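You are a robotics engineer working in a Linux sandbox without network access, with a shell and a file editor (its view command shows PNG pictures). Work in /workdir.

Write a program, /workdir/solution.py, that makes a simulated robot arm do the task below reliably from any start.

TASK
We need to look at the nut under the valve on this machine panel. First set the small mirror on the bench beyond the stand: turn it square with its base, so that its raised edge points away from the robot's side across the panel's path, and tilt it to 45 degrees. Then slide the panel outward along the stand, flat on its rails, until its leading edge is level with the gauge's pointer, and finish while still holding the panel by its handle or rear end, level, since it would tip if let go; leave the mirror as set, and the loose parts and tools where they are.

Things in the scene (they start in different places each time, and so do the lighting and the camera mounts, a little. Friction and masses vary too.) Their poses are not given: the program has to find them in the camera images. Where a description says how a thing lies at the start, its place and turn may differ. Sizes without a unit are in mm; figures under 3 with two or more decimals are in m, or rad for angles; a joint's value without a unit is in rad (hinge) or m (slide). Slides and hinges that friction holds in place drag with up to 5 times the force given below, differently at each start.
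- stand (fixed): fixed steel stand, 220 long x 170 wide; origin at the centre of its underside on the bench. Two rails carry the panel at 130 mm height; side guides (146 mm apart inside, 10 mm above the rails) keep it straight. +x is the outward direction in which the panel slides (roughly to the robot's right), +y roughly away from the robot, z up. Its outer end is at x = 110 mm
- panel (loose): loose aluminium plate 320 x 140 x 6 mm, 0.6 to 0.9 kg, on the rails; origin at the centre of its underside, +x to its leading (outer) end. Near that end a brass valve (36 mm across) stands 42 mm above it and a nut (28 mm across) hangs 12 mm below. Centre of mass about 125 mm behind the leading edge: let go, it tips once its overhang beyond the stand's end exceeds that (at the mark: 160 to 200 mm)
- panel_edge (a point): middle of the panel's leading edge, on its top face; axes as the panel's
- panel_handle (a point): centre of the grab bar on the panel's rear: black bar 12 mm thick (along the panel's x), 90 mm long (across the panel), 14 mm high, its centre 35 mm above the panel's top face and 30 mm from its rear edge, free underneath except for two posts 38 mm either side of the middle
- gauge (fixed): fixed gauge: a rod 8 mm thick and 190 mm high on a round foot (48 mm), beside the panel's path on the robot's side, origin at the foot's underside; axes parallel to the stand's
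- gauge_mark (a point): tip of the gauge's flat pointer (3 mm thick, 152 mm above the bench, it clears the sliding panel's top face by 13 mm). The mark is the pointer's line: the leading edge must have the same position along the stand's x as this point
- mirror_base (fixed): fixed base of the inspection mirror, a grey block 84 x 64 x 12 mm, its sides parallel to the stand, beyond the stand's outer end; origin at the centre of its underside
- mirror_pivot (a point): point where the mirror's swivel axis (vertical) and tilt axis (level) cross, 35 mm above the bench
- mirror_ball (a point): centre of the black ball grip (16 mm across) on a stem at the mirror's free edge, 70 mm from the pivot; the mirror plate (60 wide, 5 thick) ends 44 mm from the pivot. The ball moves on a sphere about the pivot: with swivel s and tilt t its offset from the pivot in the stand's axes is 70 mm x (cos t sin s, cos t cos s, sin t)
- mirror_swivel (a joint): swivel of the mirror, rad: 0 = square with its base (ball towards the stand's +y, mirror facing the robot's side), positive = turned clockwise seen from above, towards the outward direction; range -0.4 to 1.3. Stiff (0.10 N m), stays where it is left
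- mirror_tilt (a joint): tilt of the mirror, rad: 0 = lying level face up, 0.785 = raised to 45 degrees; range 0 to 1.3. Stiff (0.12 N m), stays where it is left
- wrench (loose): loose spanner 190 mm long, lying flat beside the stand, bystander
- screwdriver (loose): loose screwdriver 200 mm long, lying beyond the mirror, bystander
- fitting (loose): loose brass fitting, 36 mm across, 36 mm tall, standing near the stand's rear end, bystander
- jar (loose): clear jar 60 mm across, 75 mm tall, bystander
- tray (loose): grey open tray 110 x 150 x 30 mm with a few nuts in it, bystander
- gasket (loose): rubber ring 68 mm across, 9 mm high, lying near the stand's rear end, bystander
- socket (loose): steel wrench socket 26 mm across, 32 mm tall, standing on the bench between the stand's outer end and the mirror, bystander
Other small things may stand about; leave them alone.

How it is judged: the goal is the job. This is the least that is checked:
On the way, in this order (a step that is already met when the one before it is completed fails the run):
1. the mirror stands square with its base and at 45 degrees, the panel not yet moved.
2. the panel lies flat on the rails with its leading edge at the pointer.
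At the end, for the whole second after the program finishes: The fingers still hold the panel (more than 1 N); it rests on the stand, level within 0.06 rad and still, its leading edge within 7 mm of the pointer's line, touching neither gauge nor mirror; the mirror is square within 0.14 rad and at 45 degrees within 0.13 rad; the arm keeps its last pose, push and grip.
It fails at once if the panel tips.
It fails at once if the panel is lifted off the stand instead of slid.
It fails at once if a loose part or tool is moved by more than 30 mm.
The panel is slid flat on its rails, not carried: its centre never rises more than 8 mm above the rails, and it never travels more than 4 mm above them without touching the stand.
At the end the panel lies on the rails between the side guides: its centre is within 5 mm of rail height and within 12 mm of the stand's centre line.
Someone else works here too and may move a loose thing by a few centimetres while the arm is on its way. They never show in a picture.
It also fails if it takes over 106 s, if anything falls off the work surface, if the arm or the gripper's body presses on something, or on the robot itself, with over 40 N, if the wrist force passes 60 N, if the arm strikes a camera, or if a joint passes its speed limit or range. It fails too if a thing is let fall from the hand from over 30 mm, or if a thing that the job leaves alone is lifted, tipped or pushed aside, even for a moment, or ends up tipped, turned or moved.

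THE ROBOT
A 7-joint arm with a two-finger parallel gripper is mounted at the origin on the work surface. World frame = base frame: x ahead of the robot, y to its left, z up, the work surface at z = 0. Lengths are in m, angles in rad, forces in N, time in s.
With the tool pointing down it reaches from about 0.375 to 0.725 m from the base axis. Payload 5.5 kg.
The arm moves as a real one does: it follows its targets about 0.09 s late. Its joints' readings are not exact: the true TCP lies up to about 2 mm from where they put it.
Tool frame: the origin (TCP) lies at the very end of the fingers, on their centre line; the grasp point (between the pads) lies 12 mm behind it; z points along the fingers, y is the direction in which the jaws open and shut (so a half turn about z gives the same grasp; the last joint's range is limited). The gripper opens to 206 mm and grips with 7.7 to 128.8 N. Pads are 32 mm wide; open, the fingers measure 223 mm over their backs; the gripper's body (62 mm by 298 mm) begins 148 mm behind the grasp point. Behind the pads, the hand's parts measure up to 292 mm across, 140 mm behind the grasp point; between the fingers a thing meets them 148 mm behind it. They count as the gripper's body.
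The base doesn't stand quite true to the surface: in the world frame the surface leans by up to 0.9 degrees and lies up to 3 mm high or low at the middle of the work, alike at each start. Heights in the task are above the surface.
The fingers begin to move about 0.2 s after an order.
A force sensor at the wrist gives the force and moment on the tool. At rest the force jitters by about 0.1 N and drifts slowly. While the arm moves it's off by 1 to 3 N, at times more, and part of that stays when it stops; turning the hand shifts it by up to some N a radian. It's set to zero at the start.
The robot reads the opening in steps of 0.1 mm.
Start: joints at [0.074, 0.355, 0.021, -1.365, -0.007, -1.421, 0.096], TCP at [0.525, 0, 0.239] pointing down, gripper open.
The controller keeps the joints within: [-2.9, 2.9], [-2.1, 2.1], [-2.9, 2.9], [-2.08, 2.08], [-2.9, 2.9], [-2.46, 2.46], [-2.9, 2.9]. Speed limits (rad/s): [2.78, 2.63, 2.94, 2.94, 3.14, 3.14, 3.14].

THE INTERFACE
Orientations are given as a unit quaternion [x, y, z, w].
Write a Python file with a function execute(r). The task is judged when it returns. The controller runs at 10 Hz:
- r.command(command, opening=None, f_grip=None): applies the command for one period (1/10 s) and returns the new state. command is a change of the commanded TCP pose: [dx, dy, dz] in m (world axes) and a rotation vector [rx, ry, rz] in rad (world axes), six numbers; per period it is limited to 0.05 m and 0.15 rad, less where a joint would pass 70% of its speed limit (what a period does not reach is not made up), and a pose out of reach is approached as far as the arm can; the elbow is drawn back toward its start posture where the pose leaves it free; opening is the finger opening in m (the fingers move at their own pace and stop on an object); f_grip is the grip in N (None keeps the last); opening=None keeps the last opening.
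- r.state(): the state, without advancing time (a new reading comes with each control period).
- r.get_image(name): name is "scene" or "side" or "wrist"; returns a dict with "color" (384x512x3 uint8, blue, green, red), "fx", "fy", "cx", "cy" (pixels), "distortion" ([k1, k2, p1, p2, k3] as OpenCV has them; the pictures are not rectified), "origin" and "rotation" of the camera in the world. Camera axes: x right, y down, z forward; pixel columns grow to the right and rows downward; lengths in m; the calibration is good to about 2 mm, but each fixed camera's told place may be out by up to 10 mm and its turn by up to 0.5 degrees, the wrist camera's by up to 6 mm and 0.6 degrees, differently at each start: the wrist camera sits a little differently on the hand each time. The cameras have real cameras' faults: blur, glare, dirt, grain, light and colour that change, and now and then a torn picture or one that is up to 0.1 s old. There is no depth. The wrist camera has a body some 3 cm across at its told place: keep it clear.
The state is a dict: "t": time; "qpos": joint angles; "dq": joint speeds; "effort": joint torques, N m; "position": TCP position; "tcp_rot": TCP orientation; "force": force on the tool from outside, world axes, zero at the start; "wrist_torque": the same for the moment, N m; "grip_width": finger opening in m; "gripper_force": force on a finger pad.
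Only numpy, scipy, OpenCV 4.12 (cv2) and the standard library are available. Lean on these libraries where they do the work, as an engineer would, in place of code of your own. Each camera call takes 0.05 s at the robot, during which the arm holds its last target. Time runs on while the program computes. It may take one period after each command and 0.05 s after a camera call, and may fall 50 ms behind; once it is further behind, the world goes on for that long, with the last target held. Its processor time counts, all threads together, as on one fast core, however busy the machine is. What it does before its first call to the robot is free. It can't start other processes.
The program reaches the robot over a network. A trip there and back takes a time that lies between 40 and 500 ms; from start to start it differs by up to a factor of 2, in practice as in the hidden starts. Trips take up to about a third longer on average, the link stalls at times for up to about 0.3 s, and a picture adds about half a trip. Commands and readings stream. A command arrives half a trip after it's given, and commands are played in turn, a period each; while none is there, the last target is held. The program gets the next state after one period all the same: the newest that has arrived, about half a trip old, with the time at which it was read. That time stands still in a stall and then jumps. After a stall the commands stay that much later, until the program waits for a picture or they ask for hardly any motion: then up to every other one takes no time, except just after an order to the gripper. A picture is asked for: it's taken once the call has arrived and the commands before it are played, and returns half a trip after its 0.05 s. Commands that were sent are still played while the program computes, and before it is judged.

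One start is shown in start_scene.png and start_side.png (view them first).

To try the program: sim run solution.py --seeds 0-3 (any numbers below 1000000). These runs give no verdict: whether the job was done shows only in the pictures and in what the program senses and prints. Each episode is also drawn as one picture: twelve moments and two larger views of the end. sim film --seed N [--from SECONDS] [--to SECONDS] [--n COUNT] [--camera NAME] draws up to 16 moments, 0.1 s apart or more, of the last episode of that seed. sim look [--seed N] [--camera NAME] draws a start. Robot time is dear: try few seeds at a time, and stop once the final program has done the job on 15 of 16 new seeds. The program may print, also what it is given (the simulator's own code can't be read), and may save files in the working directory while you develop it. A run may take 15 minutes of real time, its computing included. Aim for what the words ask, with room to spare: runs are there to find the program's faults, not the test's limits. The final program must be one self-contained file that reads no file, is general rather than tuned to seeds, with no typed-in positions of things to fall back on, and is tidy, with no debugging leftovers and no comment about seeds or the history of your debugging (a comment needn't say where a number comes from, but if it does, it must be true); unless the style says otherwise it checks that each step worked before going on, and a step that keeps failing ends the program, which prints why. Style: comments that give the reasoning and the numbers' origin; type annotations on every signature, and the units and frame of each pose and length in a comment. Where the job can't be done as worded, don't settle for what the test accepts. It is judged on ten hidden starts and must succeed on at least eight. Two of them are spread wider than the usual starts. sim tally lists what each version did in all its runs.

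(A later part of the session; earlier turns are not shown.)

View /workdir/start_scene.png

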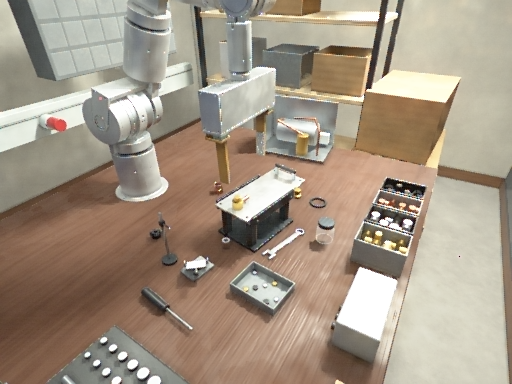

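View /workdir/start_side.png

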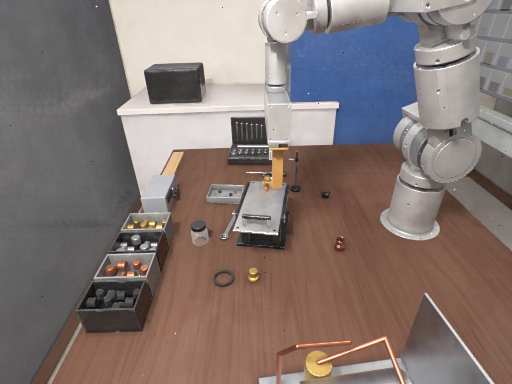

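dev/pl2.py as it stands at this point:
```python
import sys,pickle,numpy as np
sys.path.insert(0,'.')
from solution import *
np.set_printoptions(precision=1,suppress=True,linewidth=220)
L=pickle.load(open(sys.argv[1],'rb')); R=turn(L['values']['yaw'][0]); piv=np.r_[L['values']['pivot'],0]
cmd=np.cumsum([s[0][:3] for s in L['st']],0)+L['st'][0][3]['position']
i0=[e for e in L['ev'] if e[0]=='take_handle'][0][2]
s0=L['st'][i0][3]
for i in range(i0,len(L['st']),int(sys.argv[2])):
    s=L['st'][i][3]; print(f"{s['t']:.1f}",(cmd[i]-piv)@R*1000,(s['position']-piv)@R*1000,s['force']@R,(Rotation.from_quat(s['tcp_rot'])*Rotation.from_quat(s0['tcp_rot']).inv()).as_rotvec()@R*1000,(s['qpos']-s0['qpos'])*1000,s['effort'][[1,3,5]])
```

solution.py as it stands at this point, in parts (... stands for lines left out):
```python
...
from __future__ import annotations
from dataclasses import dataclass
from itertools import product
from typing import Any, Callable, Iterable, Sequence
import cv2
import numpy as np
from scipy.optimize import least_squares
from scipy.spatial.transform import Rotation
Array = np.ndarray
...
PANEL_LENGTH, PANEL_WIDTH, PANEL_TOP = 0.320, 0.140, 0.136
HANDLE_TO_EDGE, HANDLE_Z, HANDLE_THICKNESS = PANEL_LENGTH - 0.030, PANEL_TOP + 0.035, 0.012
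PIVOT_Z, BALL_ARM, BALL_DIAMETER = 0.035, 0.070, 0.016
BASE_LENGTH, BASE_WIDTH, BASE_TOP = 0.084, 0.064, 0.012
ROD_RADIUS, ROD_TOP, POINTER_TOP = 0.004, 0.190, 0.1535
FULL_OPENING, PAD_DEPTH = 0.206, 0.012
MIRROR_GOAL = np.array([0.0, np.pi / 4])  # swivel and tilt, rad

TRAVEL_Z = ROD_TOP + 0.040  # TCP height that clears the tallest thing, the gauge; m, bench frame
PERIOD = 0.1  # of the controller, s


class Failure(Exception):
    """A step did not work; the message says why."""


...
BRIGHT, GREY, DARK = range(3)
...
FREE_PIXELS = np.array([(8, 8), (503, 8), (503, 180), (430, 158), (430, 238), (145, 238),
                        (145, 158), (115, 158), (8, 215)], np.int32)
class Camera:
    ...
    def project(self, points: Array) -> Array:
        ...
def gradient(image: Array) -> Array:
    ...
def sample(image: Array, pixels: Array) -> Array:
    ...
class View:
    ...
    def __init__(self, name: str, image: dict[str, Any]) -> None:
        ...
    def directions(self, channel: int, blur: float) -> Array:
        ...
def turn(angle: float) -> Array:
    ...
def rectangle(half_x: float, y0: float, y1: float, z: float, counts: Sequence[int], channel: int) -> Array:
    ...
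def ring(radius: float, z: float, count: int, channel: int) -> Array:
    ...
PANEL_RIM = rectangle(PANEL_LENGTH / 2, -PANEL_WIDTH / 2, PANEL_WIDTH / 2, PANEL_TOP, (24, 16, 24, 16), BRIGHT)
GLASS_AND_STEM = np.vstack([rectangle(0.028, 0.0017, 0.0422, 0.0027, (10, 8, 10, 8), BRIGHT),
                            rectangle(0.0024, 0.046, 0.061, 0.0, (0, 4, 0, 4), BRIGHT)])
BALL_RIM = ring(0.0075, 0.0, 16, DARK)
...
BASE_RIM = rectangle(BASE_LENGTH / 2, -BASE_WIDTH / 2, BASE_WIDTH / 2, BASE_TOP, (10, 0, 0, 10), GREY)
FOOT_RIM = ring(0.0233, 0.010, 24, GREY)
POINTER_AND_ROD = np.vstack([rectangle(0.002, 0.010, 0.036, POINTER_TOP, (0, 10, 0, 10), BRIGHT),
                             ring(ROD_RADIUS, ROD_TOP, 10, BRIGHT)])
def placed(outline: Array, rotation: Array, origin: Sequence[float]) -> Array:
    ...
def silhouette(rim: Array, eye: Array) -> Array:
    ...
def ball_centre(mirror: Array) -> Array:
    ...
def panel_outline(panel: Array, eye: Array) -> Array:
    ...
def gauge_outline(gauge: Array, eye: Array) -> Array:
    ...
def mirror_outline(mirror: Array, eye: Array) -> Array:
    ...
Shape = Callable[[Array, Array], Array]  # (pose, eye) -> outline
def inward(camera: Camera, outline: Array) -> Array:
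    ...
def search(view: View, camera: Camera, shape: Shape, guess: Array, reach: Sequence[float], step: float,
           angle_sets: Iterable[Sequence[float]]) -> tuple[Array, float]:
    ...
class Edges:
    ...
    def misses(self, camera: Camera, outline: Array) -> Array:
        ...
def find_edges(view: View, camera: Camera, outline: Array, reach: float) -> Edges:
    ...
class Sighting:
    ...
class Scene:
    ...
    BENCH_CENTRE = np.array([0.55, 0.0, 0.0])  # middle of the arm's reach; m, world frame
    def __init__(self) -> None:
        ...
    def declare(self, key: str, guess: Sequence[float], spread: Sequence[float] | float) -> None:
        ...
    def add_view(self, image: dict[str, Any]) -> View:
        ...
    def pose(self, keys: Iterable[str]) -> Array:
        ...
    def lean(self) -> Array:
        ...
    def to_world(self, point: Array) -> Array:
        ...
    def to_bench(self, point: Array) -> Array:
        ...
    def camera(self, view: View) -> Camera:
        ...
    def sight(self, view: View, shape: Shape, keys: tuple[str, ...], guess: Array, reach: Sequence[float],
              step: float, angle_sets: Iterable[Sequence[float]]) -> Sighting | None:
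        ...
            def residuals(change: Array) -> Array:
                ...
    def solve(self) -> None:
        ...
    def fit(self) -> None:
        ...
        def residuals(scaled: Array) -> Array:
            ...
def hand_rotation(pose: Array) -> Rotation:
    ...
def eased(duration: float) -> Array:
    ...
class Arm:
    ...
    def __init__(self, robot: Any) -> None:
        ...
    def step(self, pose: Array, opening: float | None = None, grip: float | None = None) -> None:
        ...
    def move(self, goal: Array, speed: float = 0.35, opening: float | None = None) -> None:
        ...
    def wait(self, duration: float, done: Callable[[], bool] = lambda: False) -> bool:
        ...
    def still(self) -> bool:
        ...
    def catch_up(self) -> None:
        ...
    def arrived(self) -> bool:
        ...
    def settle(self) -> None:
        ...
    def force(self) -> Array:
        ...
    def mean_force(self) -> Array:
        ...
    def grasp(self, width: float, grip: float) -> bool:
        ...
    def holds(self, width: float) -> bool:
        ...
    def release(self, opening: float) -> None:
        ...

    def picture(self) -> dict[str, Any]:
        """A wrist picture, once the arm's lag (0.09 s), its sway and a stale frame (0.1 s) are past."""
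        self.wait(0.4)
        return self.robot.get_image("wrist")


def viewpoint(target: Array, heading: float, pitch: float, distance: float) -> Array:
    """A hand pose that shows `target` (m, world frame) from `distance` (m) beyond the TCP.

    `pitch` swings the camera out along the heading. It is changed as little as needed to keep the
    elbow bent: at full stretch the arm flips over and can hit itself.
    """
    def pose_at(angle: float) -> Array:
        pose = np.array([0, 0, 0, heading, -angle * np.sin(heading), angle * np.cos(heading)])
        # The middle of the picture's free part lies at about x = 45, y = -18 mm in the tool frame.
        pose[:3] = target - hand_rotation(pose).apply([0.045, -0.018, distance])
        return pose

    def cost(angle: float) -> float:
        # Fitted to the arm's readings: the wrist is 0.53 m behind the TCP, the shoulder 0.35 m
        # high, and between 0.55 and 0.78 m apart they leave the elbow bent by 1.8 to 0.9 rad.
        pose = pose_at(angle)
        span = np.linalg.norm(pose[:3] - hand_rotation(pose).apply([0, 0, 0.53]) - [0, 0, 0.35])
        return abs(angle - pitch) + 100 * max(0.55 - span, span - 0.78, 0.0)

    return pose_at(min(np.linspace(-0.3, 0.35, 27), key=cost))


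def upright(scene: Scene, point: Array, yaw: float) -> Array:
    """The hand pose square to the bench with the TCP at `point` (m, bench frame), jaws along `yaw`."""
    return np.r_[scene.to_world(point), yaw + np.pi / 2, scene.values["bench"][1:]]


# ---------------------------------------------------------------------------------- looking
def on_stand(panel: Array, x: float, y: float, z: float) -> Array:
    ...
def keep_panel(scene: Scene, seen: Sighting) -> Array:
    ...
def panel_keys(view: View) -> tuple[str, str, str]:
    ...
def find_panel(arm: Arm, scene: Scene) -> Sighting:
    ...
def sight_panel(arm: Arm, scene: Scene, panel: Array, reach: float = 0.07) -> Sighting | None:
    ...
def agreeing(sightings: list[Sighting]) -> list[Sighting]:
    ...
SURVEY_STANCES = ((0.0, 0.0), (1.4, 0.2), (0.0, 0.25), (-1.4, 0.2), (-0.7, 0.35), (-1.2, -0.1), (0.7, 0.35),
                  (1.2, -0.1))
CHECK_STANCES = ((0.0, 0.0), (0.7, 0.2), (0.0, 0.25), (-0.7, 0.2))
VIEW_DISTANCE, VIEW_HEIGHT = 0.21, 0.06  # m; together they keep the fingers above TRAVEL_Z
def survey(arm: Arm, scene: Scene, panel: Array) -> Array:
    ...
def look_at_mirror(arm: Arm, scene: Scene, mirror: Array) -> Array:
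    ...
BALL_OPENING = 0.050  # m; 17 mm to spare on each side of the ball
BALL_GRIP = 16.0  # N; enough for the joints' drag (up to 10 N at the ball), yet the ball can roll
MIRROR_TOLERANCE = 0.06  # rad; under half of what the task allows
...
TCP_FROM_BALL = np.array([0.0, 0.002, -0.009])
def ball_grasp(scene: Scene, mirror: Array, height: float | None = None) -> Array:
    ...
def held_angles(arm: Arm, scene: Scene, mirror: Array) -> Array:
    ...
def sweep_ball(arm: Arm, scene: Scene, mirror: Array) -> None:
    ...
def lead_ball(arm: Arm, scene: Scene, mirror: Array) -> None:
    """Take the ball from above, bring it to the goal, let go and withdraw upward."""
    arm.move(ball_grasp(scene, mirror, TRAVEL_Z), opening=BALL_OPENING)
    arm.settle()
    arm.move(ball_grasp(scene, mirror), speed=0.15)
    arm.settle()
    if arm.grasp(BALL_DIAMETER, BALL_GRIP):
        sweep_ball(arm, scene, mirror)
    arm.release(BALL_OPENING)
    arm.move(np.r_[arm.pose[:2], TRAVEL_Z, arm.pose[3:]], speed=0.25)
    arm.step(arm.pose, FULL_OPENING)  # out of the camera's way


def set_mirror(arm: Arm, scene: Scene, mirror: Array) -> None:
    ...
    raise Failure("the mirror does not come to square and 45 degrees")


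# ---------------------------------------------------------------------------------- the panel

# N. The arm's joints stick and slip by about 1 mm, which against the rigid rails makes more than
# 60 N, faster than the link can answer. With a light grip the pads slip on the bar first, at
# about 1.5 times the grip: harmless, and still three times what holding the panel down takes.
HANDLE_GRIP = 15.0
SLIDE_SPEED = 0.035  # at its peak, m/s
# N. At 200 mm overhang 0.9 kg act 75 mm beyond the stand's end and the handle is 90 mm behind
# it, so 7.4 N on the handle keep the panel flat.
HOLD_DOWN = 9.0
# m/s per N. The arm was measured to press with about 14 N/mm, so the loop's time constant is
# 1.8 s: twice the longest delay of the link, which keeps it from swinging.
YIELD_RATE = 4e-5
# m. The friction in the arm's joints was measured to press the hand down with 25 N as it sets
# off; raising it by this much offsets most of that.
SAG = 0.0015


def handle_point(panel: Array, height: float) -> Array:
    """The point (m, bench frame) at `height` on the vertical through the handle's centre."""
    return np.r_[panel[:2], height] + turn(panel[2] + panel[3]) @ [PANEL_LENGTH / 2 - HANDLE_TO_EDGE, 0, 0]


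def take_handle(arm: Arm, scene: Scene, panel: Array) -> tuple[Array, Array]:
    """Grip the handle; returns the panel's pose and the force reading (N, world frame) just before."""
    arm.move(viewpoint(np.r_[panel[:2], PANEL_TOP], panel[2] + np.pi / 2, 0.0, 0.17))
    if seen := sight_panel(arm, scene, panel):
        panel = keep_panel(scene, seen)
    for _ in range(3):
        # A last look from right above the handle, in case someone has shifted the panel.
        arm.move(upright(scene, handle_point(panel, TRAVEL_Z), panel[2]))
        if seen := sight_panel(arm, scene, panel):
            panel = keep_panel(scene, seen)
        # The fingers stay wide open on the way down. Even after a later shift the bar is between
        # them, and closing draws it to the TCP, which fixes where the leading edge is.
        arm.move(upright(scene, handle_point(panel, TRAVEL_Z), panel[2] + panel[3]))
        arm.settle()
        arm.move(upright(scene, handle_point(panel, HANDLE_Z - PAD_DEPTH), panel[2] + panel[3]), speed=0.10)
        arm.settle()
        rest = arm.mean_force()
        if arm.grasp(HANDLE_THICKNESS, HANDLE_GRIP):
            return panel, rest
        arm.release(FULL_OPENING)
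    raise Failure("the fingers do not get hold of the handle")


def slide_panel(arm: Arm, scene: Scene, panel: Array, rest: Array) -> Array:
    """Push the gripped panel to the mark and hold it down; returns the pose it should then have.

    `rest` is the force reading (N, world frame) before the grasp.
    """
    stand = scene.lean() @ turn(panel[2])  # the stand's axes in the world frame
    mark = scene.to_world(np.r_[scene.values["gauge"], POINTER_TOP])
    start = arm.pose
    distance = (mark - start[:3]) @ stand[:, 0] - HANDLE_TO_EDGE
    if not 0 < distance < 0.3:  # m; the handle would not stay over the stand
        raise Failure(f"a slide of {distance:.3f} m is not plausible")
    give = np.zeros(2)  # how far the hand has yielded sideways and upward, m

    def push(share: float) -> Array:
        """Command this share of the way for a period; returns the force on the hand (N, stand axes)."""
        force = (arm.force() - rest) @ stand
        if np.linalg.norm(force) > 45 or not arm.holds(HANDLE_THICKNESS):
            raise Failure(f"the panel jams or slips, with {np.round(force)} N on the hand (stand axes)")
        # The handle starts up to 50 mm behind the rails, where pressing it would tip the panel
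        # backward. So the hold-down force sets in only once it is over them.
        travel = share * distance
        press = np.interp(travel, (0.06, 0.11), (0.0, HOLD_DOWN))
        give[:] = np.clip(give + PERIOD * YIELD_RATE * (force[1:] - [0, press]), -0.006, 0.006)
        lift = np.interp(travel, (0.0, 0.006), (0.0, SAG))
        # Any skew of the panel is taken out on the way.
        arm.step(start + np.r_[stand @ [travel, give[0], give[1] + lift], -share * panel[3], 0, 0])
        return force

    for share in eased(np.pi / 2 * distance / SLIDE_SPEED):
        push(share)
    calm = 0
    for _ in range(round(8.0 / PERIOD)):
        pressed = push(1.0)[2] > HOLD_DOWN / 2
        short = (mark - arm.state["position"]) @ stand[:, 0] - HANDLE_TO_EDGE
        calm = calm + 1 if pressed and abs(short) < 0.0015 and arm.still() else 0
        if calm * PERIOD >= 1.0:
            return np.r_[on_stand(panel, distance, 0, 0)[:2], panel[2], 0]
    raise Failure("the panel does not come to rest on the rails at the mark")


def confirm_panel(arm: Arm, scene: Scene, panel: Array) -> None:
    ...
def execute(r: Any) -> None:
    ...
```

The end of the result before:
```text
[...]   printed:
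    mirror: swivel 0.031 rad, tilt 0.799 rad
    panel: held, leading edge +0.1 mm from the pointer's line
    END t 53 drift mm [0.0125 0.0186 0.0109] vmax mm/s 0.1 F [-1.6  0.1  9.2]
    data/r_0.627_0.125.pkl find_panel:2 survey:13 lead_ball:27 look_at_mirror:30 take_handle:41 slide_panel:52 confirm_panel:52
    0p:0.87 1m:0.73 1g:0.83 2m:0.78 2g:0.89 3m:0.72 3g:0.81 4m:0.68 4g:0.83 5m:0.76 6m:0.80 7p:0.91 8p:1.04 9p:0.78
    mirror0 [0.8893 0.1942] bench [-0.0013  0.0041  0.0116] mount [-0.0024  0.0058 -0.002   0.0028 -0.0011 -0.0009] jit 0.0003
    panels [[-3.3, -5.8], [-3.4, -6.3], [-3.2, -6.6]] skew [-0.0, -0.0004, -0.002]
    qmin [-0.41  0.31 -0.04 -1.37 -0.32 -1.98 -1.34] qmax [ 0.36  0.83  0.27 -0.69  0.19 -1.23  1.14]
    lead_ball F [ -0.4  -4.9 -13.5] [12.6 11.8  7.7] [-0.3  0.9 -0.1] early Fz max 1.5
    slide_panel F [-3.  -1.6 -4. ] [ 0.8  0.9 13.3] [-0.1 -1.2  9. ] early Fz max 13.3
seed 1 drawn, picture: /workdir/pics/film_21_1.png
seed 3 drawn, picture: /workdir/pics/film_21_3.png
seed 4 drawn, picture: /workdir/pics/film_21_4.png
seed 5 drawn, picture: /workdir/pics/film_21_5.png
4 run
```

```bash
cd /workdir; python3 - <<'E'
s=open('solution.py').read()
def rep(a,b):
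    global s
    assert s.count(a)==1,a
    s=s.replace(a,b)
rep("# about 1.5 times the grip: harmless, and still three times what holding the panel down takes.","# about twice the grip: harmless, and still three times what holding the panel down takes.")
rep("HANDLE_GRIP = 15.0","HANDLE_GRIP = 14.0")
rep("pressed = push(1.0)[2] > HOLD_DOWN / 2","pressed = HOLD_DOWN / 2 < push(1.0)[2] < 2 * HOLD_DOWN")
open('solution.py','w').write(s)
E
cat > dev/chk.py <<'E'
import sys,pickle,glob,os; sys.path.insert(0,'.')
import solution as S
from solution import *
S.FREE_PIXELS=np.array([(2,2),(509,2),(509,381),(2,381)],np.int32)
tiles=[]
for f in sys.argv[1:]:
    L=pickle.load(open(f,'rb'))
    if 'first' not in L or not L['extra']: print(f,'no pictures'); continue
    sc=Scene(); sc.values=L['values']; V=L['values']; yaw=V['yaw'][0]
    pk=[k for k in V if k.startswith('panel')]; p0=np.r_[V[pk[0]],yaw,0]; g=np.r_[V['gauge'],yaw]
    v0,v1=View('a',L['first']),View('b',L['extra'][0]); t=v0.told
    def cam(x): return Camera(sc.to_bench(t.origin+x[:3]*.005),sc.lean().T@t.rotation@cv2.Rodrigues(x[3:6]*.005)[0],t.focal,t.centre)
    RIM=rectangle(.16,-.07,.07,.136,(40,30,40,0),BRIGHT); RIM=RIM[RIM[:,0]>-.08]
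    def pan(x,pitch,y=0,dz=0,sk=0):
        R=turn(yaw+sk)@cv2.Rodrigues(np.array([0,pitch,0.]))[0]; r=RIM.copy(); r[:,2]-=.136
        return placed(r,R,on_stand(p0,x,y,.136+dz))
    c=cam(np.zeros(6)); ps,_=search(v0,c,panel_outline,p0,(.03,.03),.002,[[yaw,0]])
    x=np.r_[(p0[:2]-ps[:2])/.005,0,0,0,0]
    O=np.vstack([pan(0,0),silhouette(placed(FOOT_RIM,turn(yaw),(*g[:2],0)),c.origin)])
    for r in (3,2,2):
        e=find_edges(v0,cam(x),O,r); x=least_squares(lambda x:np.r_[e.misses(cam(x),O),x*.3],x).x
    c=cam(x); want=(g[:2]-p0[:2])@turn(yaw)[:2,0]-.16
    def fit(v,q):
        q0=q.copy()
        for r in (3,2,2):
            e=find_edges(v,c,pan(*q),r); q=least_squares(lambda q:np.r_[e.misses(c,pan(*q)),(q-q0)/[.05,.1,.003,.003,.005]],q,x_scale=.01).x
        return q
    a=fit(v0,np.zeros(5)); b=fit(v1,np.array([want,0,0,0,0.]))
    print(f,'edge-mark %.1f mm pitch %.3f y %.1f dz %.1f'%((b[0]-a[0]-want)*1e3,b[1]-a[1],(b[2]-a[2])*1e3,(b[3]-a[3])*1e3))
    im=L['extra'][0]; col=cv2.undistort(im['color'],np.array([[im['fx'],0,im['cx']],[0,im['fy'],im['cy']],[0,0,1]]),im['distortion'])
    big=cv2.resize(col,None,fx=4,fy=4,interpolation=cv2.INTER_CUBIC); q=(c.project(pan(want,0)[::4,:3])+.5)*4-.5
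    for u in q: cv2.circle(big,tuple(u.round().astype(int)),1,(0,0,255),-1)
    ce=(c.project(on_stand(p0,want+.13,-.02,.09)[None])[0])*4
    tiles.append(cv2.getRectSubPix(big,(400,360),tuple(map(float,ce))))
while len(tiles)%4: tiles.append(tiles[0]*0)
cv2.imwrite('m.png',np.vstack([np.hstack(tiles[i:i+4]) for i in range(0,len(tiles),4)]))
E
python3 dev/chk.py $(ls -t data/r_*|head -4)
```

View /workdir/m.png

```text
data/r_0.429_0.070.pkl edge-mark -5.8 mm pitch 0.021 y -1.7 dz -0.3
data/r_0.560_0.077.pkl edge-mark -1.0 mm pitch -0.001 y 1.3 dz 1.4
data/r_0.627_0.125.pkl edge-mark -4.0 mm pitch -0.015 y -2.4 dz -0.1
data/r_0.527_0.072.pkl edge-mark -2.6 mm pitch 0.004 y 0.1 dz -0.1
```

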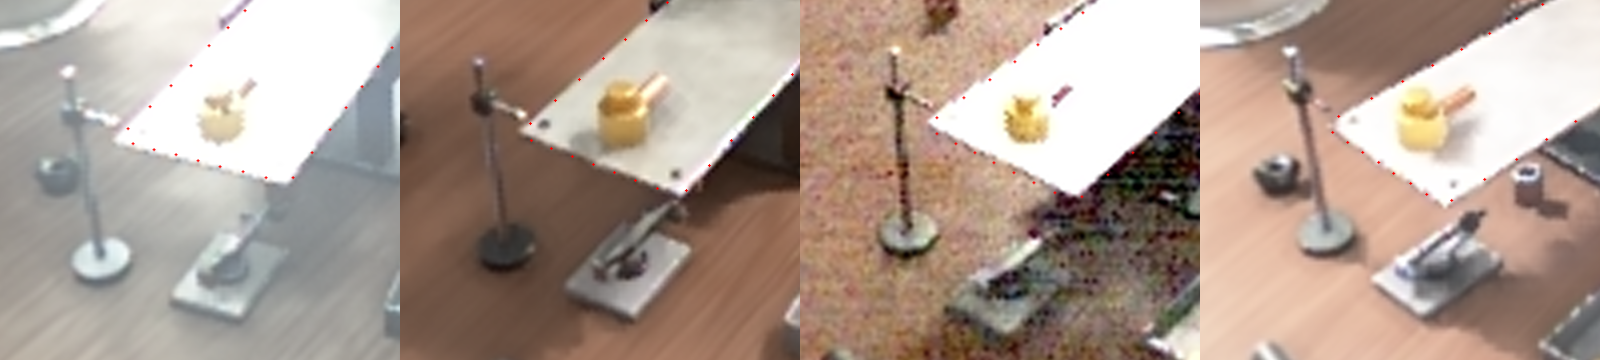

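```bash
cd /workdir; cp solution.py dev/back.py; cat >> dev/back.py <<'E'

_c=confirm_panel
def confirm_panel(arm,scene,panel):
    _c(arm,scene,panel)
    ax=scene.lean()@turn(panel[2])[:,0]; a=arm.state['position'].copy()
    arm.move(arm.pose+np.r_[-0.1*ax+[0,0,.001],0,0,0],speed=.04); arm.wait(2.5)
    back=(a-arm.state['position'])@ax
    arm.release(0.206); arm.move(np.r_[arm.pose[:2],.25,arm.pose[3:]])
    p=np.r_[on_stand(panel,-.1,0,0)[:2],panel[2],0]; g=np.r_[scene.values['gauge'],panel[2]]
    for h in (0,0.6):
        arm.move(viewpoint(on_stand(p,.2,-.04,.14),panel[2]+np.pi/2+h,0,.15)); v=scene.add_view(arm.picture())
        s=scene.sight(v,panel_outline,(),p,(.02,.01),.002,[(p[2],0)]); t=scene.sight(v,gauge_outline,(),g,(.02,.02),.002,[(p[2],)])
        print('edge-mark when held, mm:',None if not(s and t) else 1000*((s.pose[:2]-t.pose[:2])@turn(p[2])[:2,0]+.16+back))
E
sim run dev/back.py --seeds 1,5
```

```text
seed 1: ran (60.86 s, 1.88 s of it while the program computed)
  peaks (forces smoothed over 0.04 s; joint_speed as a share of its limit): {'wrist_N': 29.19, 'joint_speed': 0.39}
  printed:
    mirror: swivel -0.003 rad, tilt 0.802 rad
    stopped: the panel does not come to rest on the rails at the mark
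seed 5: ran (70.14 s, 1.72 s of it while the program computed)
  peaks (forces smoothed over 0.04 s; joint_speed as a share of its limit): {'wrist_N': 22.86, 'joint_speed': 0.4}
  printed:
    mirror: swivel 0.036 rad, tilt 0.798 rad
    panel: held, leading edge +0.0 mm from the pointer's line
    edge-mark when held, mm: 0.23576676564728005
    edge-mark when held, mm: 0.05325979138025294
seed 1 drawn, picture: /workdir/pics/film_23_1.png
seed 5 drawn, picture: /workdir/pics/film_23_5.png
2 run
```

```bash
cd /workdir; python3 dev/mk.py; sim run dev/run.py --seeds 1 | head -8;  python3 dev/pl2.py data/r_0.429_0.070.pkl 3 | tail -36
```

```text
seed 1: ran (63.18 s, 1.86 s of it while the program computed)
  peaks (forces smoothed over 0.04 s; joint_speed as a share of its limit): {'wrist_N': 29.99, 'joint_speed': 0.39}
  printed:
    mirror: swivel 0.007 rad, tilt 0.814 rad
    stopped: the panel does not come to rest on the rails at the mark
    END t 58 drift mm [0.0971 0.2563 0.2466] vmax mm/s 1.4 F [-1.1  2.   3.4]
    data/r_0.429_0.070.pkl find_panel:2 survey:13 lead_ball:29 look_at_mirror:32 take_handle:43
    0p:0.96 1m:0.77 1g:0.73 2m:0.75 2g:0.76 3m:0.74 3g:0.78 4m:0.70 4g:0.77 5m:0.77 6m:0.71 7p:0.89 8p:0.88
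47.9 [-312.6    0.7  160.6] [-333.2    1.2  161.6] [-1.4  0.2 -1.3] [ 0.4  0.  -0.3] [-160.3   -9.   -71.1  -18.    18.1    5.3 -236.2] [-75.1  17.5   4.9]
48.1 [-303.7    0.7  160.4] [-326.2    1.2  161.7] [-1.1  0.2 -1.4] [ 0.9  0.1 -0.4] [-174.3   -9.   -73.2  -18.    18.7    5.6 -252.3] [-65.2  17.6   4.9]
48.5 [-295.6    0.7  160.2] [-315.2    1.2  161.8] [-1.3 -0.  -0.9] [ 1.5  0.3 -0.4] [-197.    -9.   -75.8  -18.    19.3    5.9 -277.8] [-37.7  19.9   4.9]
48.8 [-288.3    0.7  160. ] [-305.9    0.8  161.5] [-1.6  0.7 -0.3] [ 1.1  0.2 -0.4] [-216.8   -8.1  -77.4  -18.    19.7    6.2 -299.4] [-17.2  25.5   4.9]
49.1 [-282.1    0.7  159.8] [-296.9   -0.1  160. ] [-3.4  0.  10.6] [-1.8 -0.2 -0.4] [-236.5   -4.6  -78.3  -17.9   19.9    6.3 -320. ] [-18.   35.1   4.6]
49.4 [-276.9    0.7  159.7] [-289.3    0.5  160.1] [-1.8 -0.1  2.8] [-0.9 -0.1 -0.7] [-253.7   -3.1  -78.6  -15.7   20.1    6.3 -337.2] [-19.2  35.4   4.5]
49.7 [-272.9    0.7  159.6] [-282.7    1.   160.2] [-1.9  0.2  2.8] [-0.1 -0.1 -1. ] [-268.7   -1.9  -78.5  -13.8   20.1    6.3 -351.7] [-19.1  35.5   4.4]
50.0 [-270.1    0.7  159.5] [-277.3    1.   160.2] [-2.4  0.   3.1] [ 0.3 -0.1 -2.1] [-281.    -1.1  -78.6  -12.7   20.1    6.3 -362.9] [-19.1  35.4   3.9]
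50.3 [-268.6    0.7  159.4] [-272.2    0.8  160.2] [-2.2 -0.   3.6] [ 0.4 -0.1 -3.9] [-292.5   -0.5  -78.5  -12.    20.1    6.3 -372.5] [-19.   35.2   3.4]
50.5 [-268.3    0.7  159.4] [-271.     1.1  159.9] [-2.2 -0.7  5.9] [ 0.2  1.  -2. ] [-299.8   -0.3  -74.4  -11.9   20.     6.3 -377.8] [-18.7  35.7   3. ]
50.9 [-268.3    0.7  159.3] [-269.4    1.2  159.8] [-3.   0.   8.3] [ 0.2  1.9 -1.7] [-306.5   -0.3  -71.5  -11.9   20.1    6.3 -381.9] [-20.8  34.8   3.2]
51.2 [-268.3    0.6  159.4] [-269.2    1.4  159.7] [-2.3 -3.9 22.1] [ 0.3  2.5 -2.2] [-309.9   -0.3  -68.9  -11.7   20.     6.2 -382.3] [-26.8  32.    3.5]
51.4 [-268.3    0.6  159.6] [-269.1    1.6  159.7] [-2.9 -6.4 28.5] [ 0.3  2.7 -2. ] [-311.6   -0.3  -67.1  -11.7   19.6    6.2 -382.3] [-31.6  30.1   3.6]
51.7 [-268.3    0.5  159.8] [-269.1    1.8  159.6] [-2.7 -6.4 28.2] [ 0.2  2.6 -1.4] [-313.2   -0.3  -64.9  -11.7   18.9    6.2 -382.3] [-36.6  28.3   3.8]
52.1 [-268.3    0.4  160. ] [-269.     2.1  159.5] [-2.6 -6.6 28.1] [ 0.1  2.5 -0.8] [-315.5   -0.3  -62.1  -11.7   17.9    6.2 -381.9] [-46.3  26.5   3.2]
52.4 [-268.3    0.3  160.2] [-269.     2.3  159.4] [-2.5 -6.7 27.8] [-0.   2.4 -0.8] [-317.    -0.3  -60.2  -11.7   17.3    6.2 -381.3] [-53.5  25.6   2.6]
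52.6 [-268.3    0.3  160.5] [-269.     2.5  159.4] [-2.4 -7.7 27.5] [-0.1  2.2 -0.8] [-318.9   -0.3  -57.7  -11.7   16.4    6.2 -380.5] [-64.   24.4   1.7]
53.0 [-268.3    0.2  160.7] [-268.9    2.7  159.3] [-2.6 -7.7 28. ] [-0.2  2.2 -0.9] [-320.    -0.3  -56.4  -11.7   16.     6.2 -380.1] [-69.5  23.8   1.2]
53.2 [-268.3    0.1  160.9] [-268.9    2.8  159.3] [-2.5 -6.6 27.2] [-0.2  2.1 -0.9] [-321.    -0.3  -55.1  -11.7   15.5    6.2 -379.6] [-75.7  23.2   0.6]
53.5 [-268.3    0.   161.1] [-268.9    2.9  159.3] [-1.1 -4.1 14.2] [-0.1  2.1 -0.9] [-321.9   -0.5  -53.9  -11.8   15.2    6.3 -379.3] [-79.4  22.7  -0. ]
53.9 [-268.3   -0.   161.1] [-268.9    3.1  159.4] [-0.3 -4.1  4.3] [ 0.1  2.1 -1. ] [-322.9   -0.8  -52.7  -11.9   14.8    6.3 -378.9] [-87.6  21.1  -1.1]
54.1 [-268.3   -0.1  161. ] [-268.3    3.2  160.7] [ 1.7 -0.4  0.6] [ 2.6  0.7 -0.5] [-323.5   -4.4  -51.4  -13.    12.6    6.3 -377.8] [-85.4  17.   -4.4]
54.5 [-268.3   -0.1  160.9] [-268.5    1.4  161.7] [-0.1  1.7  1. ] [1.7 0.3 0.1] [-323.9   -8.7  -49.8  -15.7   11.2    3.9 -376.9] [-81.3  15.7  -5.7]
54.8 [-268.3   -0.1  160.8] [-268.3    0.6  161.5] [-0.7  1.8  1.1] [ 0.4  0.1 -0.3] [-324.4   -9.   -49.3  -16.7   10.8    3.4 -376.3] [-82.1  15.6  -5.7]
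55.0 [-268.3   -0.1  160.8] [-268.2    0.3  161.4] [-1.1  1.8  1.5] [ 0.   0.  -0.5] [-325.    -9.2  -48.6  -17.2   10.4    3.3 -376. ] [-82.   15.5  -5.6]
55.4 [-268.3   -0.   160.7] [-268.2    0.2  161.3] [-1.1  2.   1.6] [-0.3 -0.1 -0.5] [-325.5   -9.2  -48.1  -17.5   10.2    3.3 -375.8] [-82.   15.4  -5.1]
55.7 [-268.3   -0.   160.6] [-268.2    0.1  161.2] [-1.1  2.   1.3] [-0.6 -0.1 -0.5] [-326.    -9.3  -47.5  -17.8   10.     3.4 -375.6] [-81.9  15.4  -4.1]
56.0 [-268.3   -0.   160.5] [-268.2    0.   161.1] [-1.1  2.1  1.7] [-0.8 -0.1 -0.5] [-326.4   -9.3  -47.   -18.     9.8    3.4 -375.5] [-81.9  15.3  -2.8]
56.2 [-268.3    0.   160.4] [-268.2   -0.1  161. ] [-1.   2.1  1.6] [-1.  -0.1 -0.5] [-326.6   -9.3  -46.7  -18.2    9.7    3.4 -375.4] [-81.7  15.3  -1.6]
56.6 [-268.3    0.   160.3] [-268.2   -0.2  160.9] [-0.5  2.1  1.7] [-1.3 -0.1 -0.5] [-327.    -9.3  -46.2  -18.5    9.6    3.4 -375.3] [-81.3  15.2   0.9]
56.8 [-268.3    0.1  160.2] [-268.2   -0.2  160.8] [-0.7  2.1  1.7] [-1.4 -0.1 -0.5] [-327.2   -9.3  -45.9  -18.6    9.5    3.4 -375.2] [-80.7  15.2   2.7]
57.2 [-268.3    0.1  160.1] [-268.2   -0.2  160.7] [-1.6  0.6  2.3] [-1.2 -0.  -0.7] [-327.5   -9.3  -45.6  -19.     9.5    4.  -374.9] [-79.3  16.    4.6]
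57.5 [-268.3    0.1  160. ] [-268.2    0.1  160.6] [-1.1 -0.5  2.3] [-0.6  0.  -0.8] [-327.8   -9.3  -45.4  -19.2    9.5    4.8 -374.9] [-77.6  16.4   5.1]
57.8 [-268.3    0.1  160. ] [-268.2    0.3  160.6] [-0.6 -0.8  2.1] [-0.2  0.  -1. ] [-328.    -9.3  -45.1  -19.2    9.5    5.2 -374.7] [-75.5  16.3   5.4]
58.1 [-268.3    0.   159.9] [-268.2    0.5  160.5] [-1.5 -0.9  3.1] [ 0.1 -0.1 -0.7] [-328.1   -9.3  -44.8  -19.4    9.2    5.7 -374.6] [-73.3  16.6   5.3]
58.4 [-268.3    0.   159.8] [-268.2    0.5  160.4] [-1.3 -0.4  2.9] [ 0.1 -0.1 -0.7] [-328.1   -9.3  -44.7  -19.7    9.2    6.  -374.6] [-70.8  16.5   5.3]
```

```bash
cd /workdir; python3 - <<'E'
s=open('solution.py').read()
def rep(a,b):
    global s
    assert s.count(a)==1,a
    s=s.replace(a,b)
a=s.index('def viewpoint'); b=s.index('def upright')
s=s[:a]+'''def wrist_offset(pose: Array) -> Array:
    """From the shoulder to the wrist (m, world axes) for a hand pose.

    Fitted to the arm's readings: the wrist is 0.53 m behind the TCP and the shoulder 0.35 m high.
    Between 0.55 and 0.82 m apart they leave the elbow bent by 1.8 to 0.65 rad.
    """
    return pose[:3] - hand_rotation(pose).apply([0, 0, 0.53]) - [0, 0, 0.35]


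def within_reach(pose: Array) -> Array:
    """The hand pose, drawn in level toward the base if need be: at full stretch the elbow flips."""
    wrist = wrist_offset(pose)
    excess = max(0.0, 1 - np.sqrt(0.82 ** 2 - wrist[2] ** 2) / np.linalg.norm(wrist[:2]))
    return np.r_[pose[:2] - excess * wrist[:2], pose[2:]]


def viewpoint(target: Array, heading: float, pitch: float, distance: float) -> Array:
    """A hand pose that shows `target` (m, world frame) from `distance` (m) beyond the TCP.

    `pitch` swings the camera out along the heading; it is changed as far as that eases the reach.
    """
    def pose_at(angle: float) -> Array:
        pose = np.array([0, 0, 0, heading, -angle * np.sin(heading), angle * np.cos(heading)])
        # The middle of the picture's free part lies at about x = 45, y = -18 mm in the tool frame.
        pose[:3] = target - hand_rotation(pose).apply([0.045, -0.018, distance])
        return pose

    def cost(angle: float) -> float:
        span = np.linalg.norm(wrist_offset(pose_at(angle)))
        return abs(angle - pitch) + 10 * max(0.55 - span, span - 0.78, 0.0)

    return within_reach(pose_at(min(np.linspace(-0.3, 0.35, 27), key=cost)))


'''+s[b:]
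rep("arm.move(ball_grasp(scene, mirror, TRAVEL_Z), opening","arm.move(within_reach(ball_grasp(scene, mirror, TRAVEL_Z)), opening")
rep("arm.move(np.r_[arm.pose[:2], TRAVEL_Z, arm.pose[3:]], speed","arm.move(within_reach(np.r_[arm.pose[:2], TRAVEL_Z, arm.pose[3:]]), speed")
rep('''def handle_point(panel: Array, height: float) -> Array:
    """The point (m, bench frame) at `height` on the vertical through the handle's centre."""
    return np.r_[panel[:2], height] + turn(panel[2] + panel[3]) @ [PANEL_LENGTH / 2 - HANDLE_TO_EDGE, 0, 0]
''','''def handle_grasp(scene: Scene, panel: Array, height: float) -> Array:
    """The hand pose with the jaws across the handle and the TCP at `height` (m, bench frame)."""
    jaws = panel[2] + panel[3]
    return upright(scene, np.r_[panel[:2], height] + turn(jaws) @ [PANEL_LENGTH / 2 - HANDLE_TO_EDGE, 0, 0], jaws)
''')
rep("arm.move(upright(scene, handle_point(panel, TRAVEL_Z), panel[2]))","arm.move(within_reach(handle_grasp(scene, panel, TRAVEL_Z)))")
rep("arm.move(upright(scene, handle_point(panel, TRAVEL_Z), panel[2] + panel[3]))","arm.move(within_reach(handle_grasp(scene, panel, TRAVEL_Z)))")
rep("arm.move(upright(scene, handle_point(panel, HANDLE_Z - PAD_DEPTH), panel[2] + panel[3]), speed","arm.move(handle_grasp(scene, panel, HANDLE_Z - PAD_DEPTH), speed")
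rep('''    calm = 0
    for _ in range(round(8.0 / PERIOD)):
''','''    # The joints can hunt for 10 s after the stop. The wait ends in time for the last pictures.
    calm, deadline = 0, min(arm.state["t"] + 25.0, TIME_LIMIT - 6.0)
    while arm.state["t"] < deadline:
''')
rep("PERIOD = 0.1  # of the controller, s","PERIOD, TIME_LIMIT = 0.1, 106.0  # s")
rep("The arm was measured to press with about 14 N/mm","The arm's forces in a slide show roughly 14 N/mm")
open('solution.py','w').write(s)
E
python3 dev/mk.py; rm data/r_*; sim run dev/run.py --seeds 100-107 | grep -v -e qmin -e drawn -e panels
```

```text
seed 100: ran (67.09 s, 1.8 s of it while the program computed)
  peaks (forces smoothed over 0.04 s; joint_speed as a share of its limit): {'wrist_N': 16.67, 'joint_speed': 0.41}
  printed:
    mirror: swivel 0.032 rad, tilt 0.803 rad
    panel: held, leading edge -0.6 mm from the pointer's line
    END t 62 drift mm [0.009  0.0186 0.0104] vmax mm/s 0.1 F [-3.5  1.4 15.3]
    data/r_0.560_0.137.pkl find_panel:2 survey:14 lead_ball:30 look_at_mirror:33 take_handle:45 slide_panel:61 confirm_panel:61
    0p:0.86 1m:0.82 1g:0.81 2m:0.83 2g:0.86 3m:0.76 3g:0.73 4m:0.70 4g:0.75 5m:0.82 6m:0.75 7p:0.89 8p:0.89 9p:0.82
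    mirror0 [0.81   0.1879] bench [-0.0006  0.0048  0.0114] mount [-0.0015 -0.0022 -0.0017  0.0024 -0.0007 -0.0003] jit 0.0004
    lead_ball F [-1.1 -3.8 -8. ] [12.2  9.6  5.2] [ 0.7 -0.  -0.3] early Fz max 1.3
    slide_panel F [-4.7 -3.8 -2.8] [ 1.9  1.9 15.8] [-0.8 -3.5 15.5] early Fz max 15.8
seed 101: ran (58.58 s, 1.72 s of it while the program computed)
  peaks (forces smoothed over 0.04 s; joint_speed as a share of its limit): {'wrist_N': 20.87, 'joint_speed': 0.42}
  printed:
    mirror: swivel 0.015 rad, tilt 0.829 rad
    panel: held, leading edge -0.4 mm from the pointer's line
    END t 54 drift mm [0.1358 0.0501 0.0464] vmax mm/s 0.6 F [-3.3  0.7  8.2]
    data/r_0.465_0.122.pkl find_panel:2 survey:14 lead_ball:27 look_at_mirror:30 take_handle:41 slide_panel:52 confirm_panel:53
    0p:0.87 1m:0.77 1g:0.69 2m:0.78 2g:0.69 3m:0.75 3g:0.67 4m:0.78 4g:0.80 5m:0.68 6m:0.61 7p:0.91 8p:0.87 9p:0.80
    mirror0 [0.5017 0.1187] bench [-0.0002  0.0034  0.0113] mount [-0.0023 -0.0001 -0.0003  0.0077  0.0004  0.0013] jit 0.0004
    lead_ball F [ -1.2 -12.4 -16.3] [7.7 4.1 2.7] [-0.2 -0.5 -0.3] early Fz max 0.9
    slide_panel F [-2.2 -2.5 -3.7] [2.1 0.9 5.8] [-1.7 -2.4  5.8] early Fz max -0.2
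seed 102: ran (55.22 s, 1.65 s of it while the program computed)
  peaks (forces smoothed over 0.04 s; joint_speed as a share of its limit): {'wrist_N': 14.86, 'joint_speed': 0.39}
  printed:
    mirror: swivel 0.004 rad, tilt 0.783 rad
    panel: held, leading edge +0.5 mm from the pointer's line
    END t 51 drift mm [0.1254 0.4968 0.1806] vmax mm/s 2.3 F [1.1 3.3 6.8]
    data/r_0.609_0.105.pkl find_panel:2 survey:13 lead_ball:27 look_at_mirror:30 take_handle:40 slide_panel:50 confirm_panel:50
    0p:0.93 1m:0.79 1g:0.77 2m:0.65 2g:0.76 3m:0.79 3g:0.76 4m:0.70 4g:0.78 5m:0.64 6m:0.64 7p:0.89 8p:0.97 9p:0.82
    mirror0 [0.5789 0.1819] bench [-0.0021  0.0083  0.0132] mount [-0.0007  0.0038 -0.0053  0.0011 -0.0024 -0.0008] jit 0.0004
    lead_ball F [-0.8 -1.7 -9.4] [ 9.9 12.7  6.8] [-0.5 -0.9 -0. ] early Fz max 1.1
    slide_panel F [-3.4 -1.2 -3.8] [-0.3  0.6  7.3] [-3.4 -0.   7.3] early Fz max 5.7
seed 103: ran (56.62 s, 1.77 s of it while the program computed)
  peaks (forces smoothed over 0.04 s; joint_speed as a share of its limit): {'wrist_N': 19.9, 'joint_speed': 0.36}
  printed:
    mirror: swivel 0.028 rad, tilt 0.836 rad
    panel: held, leading edge -0.1 mm from the pointer's line
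    END t 52 drift mm [0.0418 0.019  0.0223] vmax mm/s 0.2 F [2.9 0.6 8.8]
    data/r_0.452_-0.004.pkl find_panel:2 survey:13 lead_ball:27 look_at_mirror:30 take_handle:41 slide_panel:51 confirm_panel:51
    0p:0.87 1m:0.63 1g:0.82 2m:0.74 2g:0.87 3m:0.65 3g:0.80 4m:0.60 4g:0.81 5m:0.69 6m:0.67 7p:0.90 8p:0.91 9p:0.86
    mirror0 [0.5345 0.2734] bench [-0.0006  0.0025  0.007 ] mount [-0.0043 -0.     -0.0018  0.0071 -0.0004  0.0008] jit 0.0006
    lead_ball F [ -4.4 -10.6 -15.2] [9.  1.4 1.5] [ 0.1  0.7 -0.3] early Fz max 1.0
    slide_panel F [-2.7 -2.3 -4.2] [-0.4  2.1 18.7] [-1.   1.7 10.5] early Fz max -1.9
seed 104: ran (57.5 s, 1.71 s of it while the program computed)
  peaks (forces smoothed over 0.04 s; joint_speed as a share of its limit): {'wrist_N': 16.94, 'joint_speed': 0.37}
  printed:
    mirror: swivel 0.003 rad, tilt 0.841 rad
    panel: held, leading edge +1.7 mm from the pointer's line
    END t 52 drift mm [0.0239 0.035  0.0917] vmax mm/s 0.3 F [1.  1.7 6.2]
    data/r_0.536_0.048.pkl find_panel:2 survey:14 lead_ball:28 look_at_mirror:31 take_handle:42 slide_panel:51 confirm_panel:52
    0p:0.88 1m:0.82 1g:0.65 2m:0.82 2g:0.78 3m:0.79 3g:0.74 4m:0.86 4g:0.85 5m:0.70 6m:0.69 7p:0.89 8p:0.92 9p:0.85
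    mirror0 [0.6974 0.1831] bench [-0.0002  0.007   0.0115] mount [ 0.0002 -0.0016 -0.0017  0.0013 -0.0031 -0.0006] jit 0.0003
    lead_ball F [ -0.8  -6.8 -15.4] [5.6 4.1 4.9] [-0.8  0.9 -0.6] early Fz max 1.0
    slide_panel F [-2.7 -0.5 -4. ] [0.9 0.9 5.7] [-2.4  0.8  5.7] early Fz max 0.6
seed 105: ran (59.13 s, 1.69 s of it while the program computed)
  peaks (forces smoothed over 0.04 s; joint_speed as a share of its limit): {'wrist_N': 25.64, 'joint_speed': 0.4}
  printed:
    mirror: swivel 0.024 rad, tilt 0.805 rad
    panel: held, leading edge +0.7 mm from the pointer's line
    END t 55 drift mm [0.0139 0.0145 0.009 ] vmax mm/s 0.1 F [-0.5  0.4  6. ]
    data/r_0.566_0.181.pkl find_panel:2 survey:12 lead_ball:28 look_at_mirror:31 take_handle:41 slide_panel:54 confirm_panel:54
    0p:0.88 1m:0.86 1g:0.79 2m:0.83 2g:0.84 3m:0.83 3g:0.82 4m:0.76 4g:0.77 5m:0.66 6m:0.71 7p:0.92 8p:0.88 9p:0.82
    mirror0 [0.9125 0.1733] bench [-0.0005  0.0068  0.0148] mount [-0.0061  0.0017 -0.0008  0.0008  0.0001  0.0029] jit 0.0003
    lead_ball F [ -4.8 -15.6 -19.7] [9.1 1.8 4.1] [-0.9  0.2 -0. ] early Fz max 0.9
    slide_panel F [-3.3 -1.7 -3.2] [ 1.7  1.4 14.5] [-0.3 -0.2  6. ] early Fz max 14.5
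seed 106: ran (62.29 s, 1.76 s of it while the program computed)
  peaks (forces smoothed over 0.04 s; joint_speed as a share of its limit): {'wrist_N': 18.98, 'joint_speed': 0.42}
  printed:
    mirror: swivel 0.040 rad, tilt 0.808 rad
    panel: held, leading edge -0.1 mm from the pointer's line
    END t 57 drift mm [0.1177 0.05   0.017 ] vmax mm/s 0.5 F [-1.5  1.6  9.3]
    data/r_0.436_0.034.pkl find_panel:2 survey:15 lead_ball:31 look_at_mirror:34 take_handle:46 slide_panel:56 confirm_panel:56
    0p:0.90 1m:0.83 1g:0.84 2m:0.85 2g:0.86 3m:0.79 3g:0.81 4m:0.77 4g:0.81 5m:0.72 6m:0.73 7p:0.93 8p:0.92 9p:0.89
    mirror0 [0.9285 0.135 ] bench [-0.0008  0.005   0.0128] mount [-0.0026  0.0015  0.0003  0.0024  0.0052  0.0021] jit 0.0004
    lead_ball F [ -5.8 -12.6 -15.9] [11.2  3.2  3.1] [ 1.1 -0.1 -0.6] early Fz max 1.7
    slide_panel F [-2.8 -2.5 -3.4] [1.9 1.2 9.7] [-2.7 -2.2  9.7] early Fz max -0.3
seed 107: ran (62.31 s, 1.66 s of it while the program computed)
  peaks (forces smoothed over 0.04 s; joint_speed as a share of its limit): {'wrist_N': 27.96, 'joint_speed': 0.38}
  printed:
    mirror: swivel 0.019 rad, tilt 0.795 rad
    panel: held, leading edge +0.8 mm from the pointer's line
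    END t 58 drift mm [0.0107 0.0125 0.0105] vmax mm/s 0.1 F [-1.3  0.9  8.7]
    data/r_0.524_0.056.pkl find_panel:2 survey:13 lead_ball:28 look_at_mirror:31 take_handle:42 slide_panel:57 confirm_panel:57
    0p:0.86 1m:0.76 1g:0.78 2m:0.81 2g:0.80 3m:0.74 3g:0.81 4m:0.72 4g:0.80 5m:0.70 6m:0.64 7p:0.90 8p:1.05 9p:0.87
    mirror0 [0.6935 0.154 ] bench [-0.001   0.0043  0.0098] mount [-0.0033  0.0016 -0.0024 -0.0005  0.0049  0.0026] jit 0.0005
    lead_ball F [ -0.8  -1.8 -10.5] [10.4 11.8  4.9] [-0.6 -0.1  0.6] early Fz max 2.3
    slide_panel F [-4.1 -6.1 -3.8] [ 1.3  1.1 26.9] [-1.  -0.2  6.7] early Fz max 1.1
8 run
```

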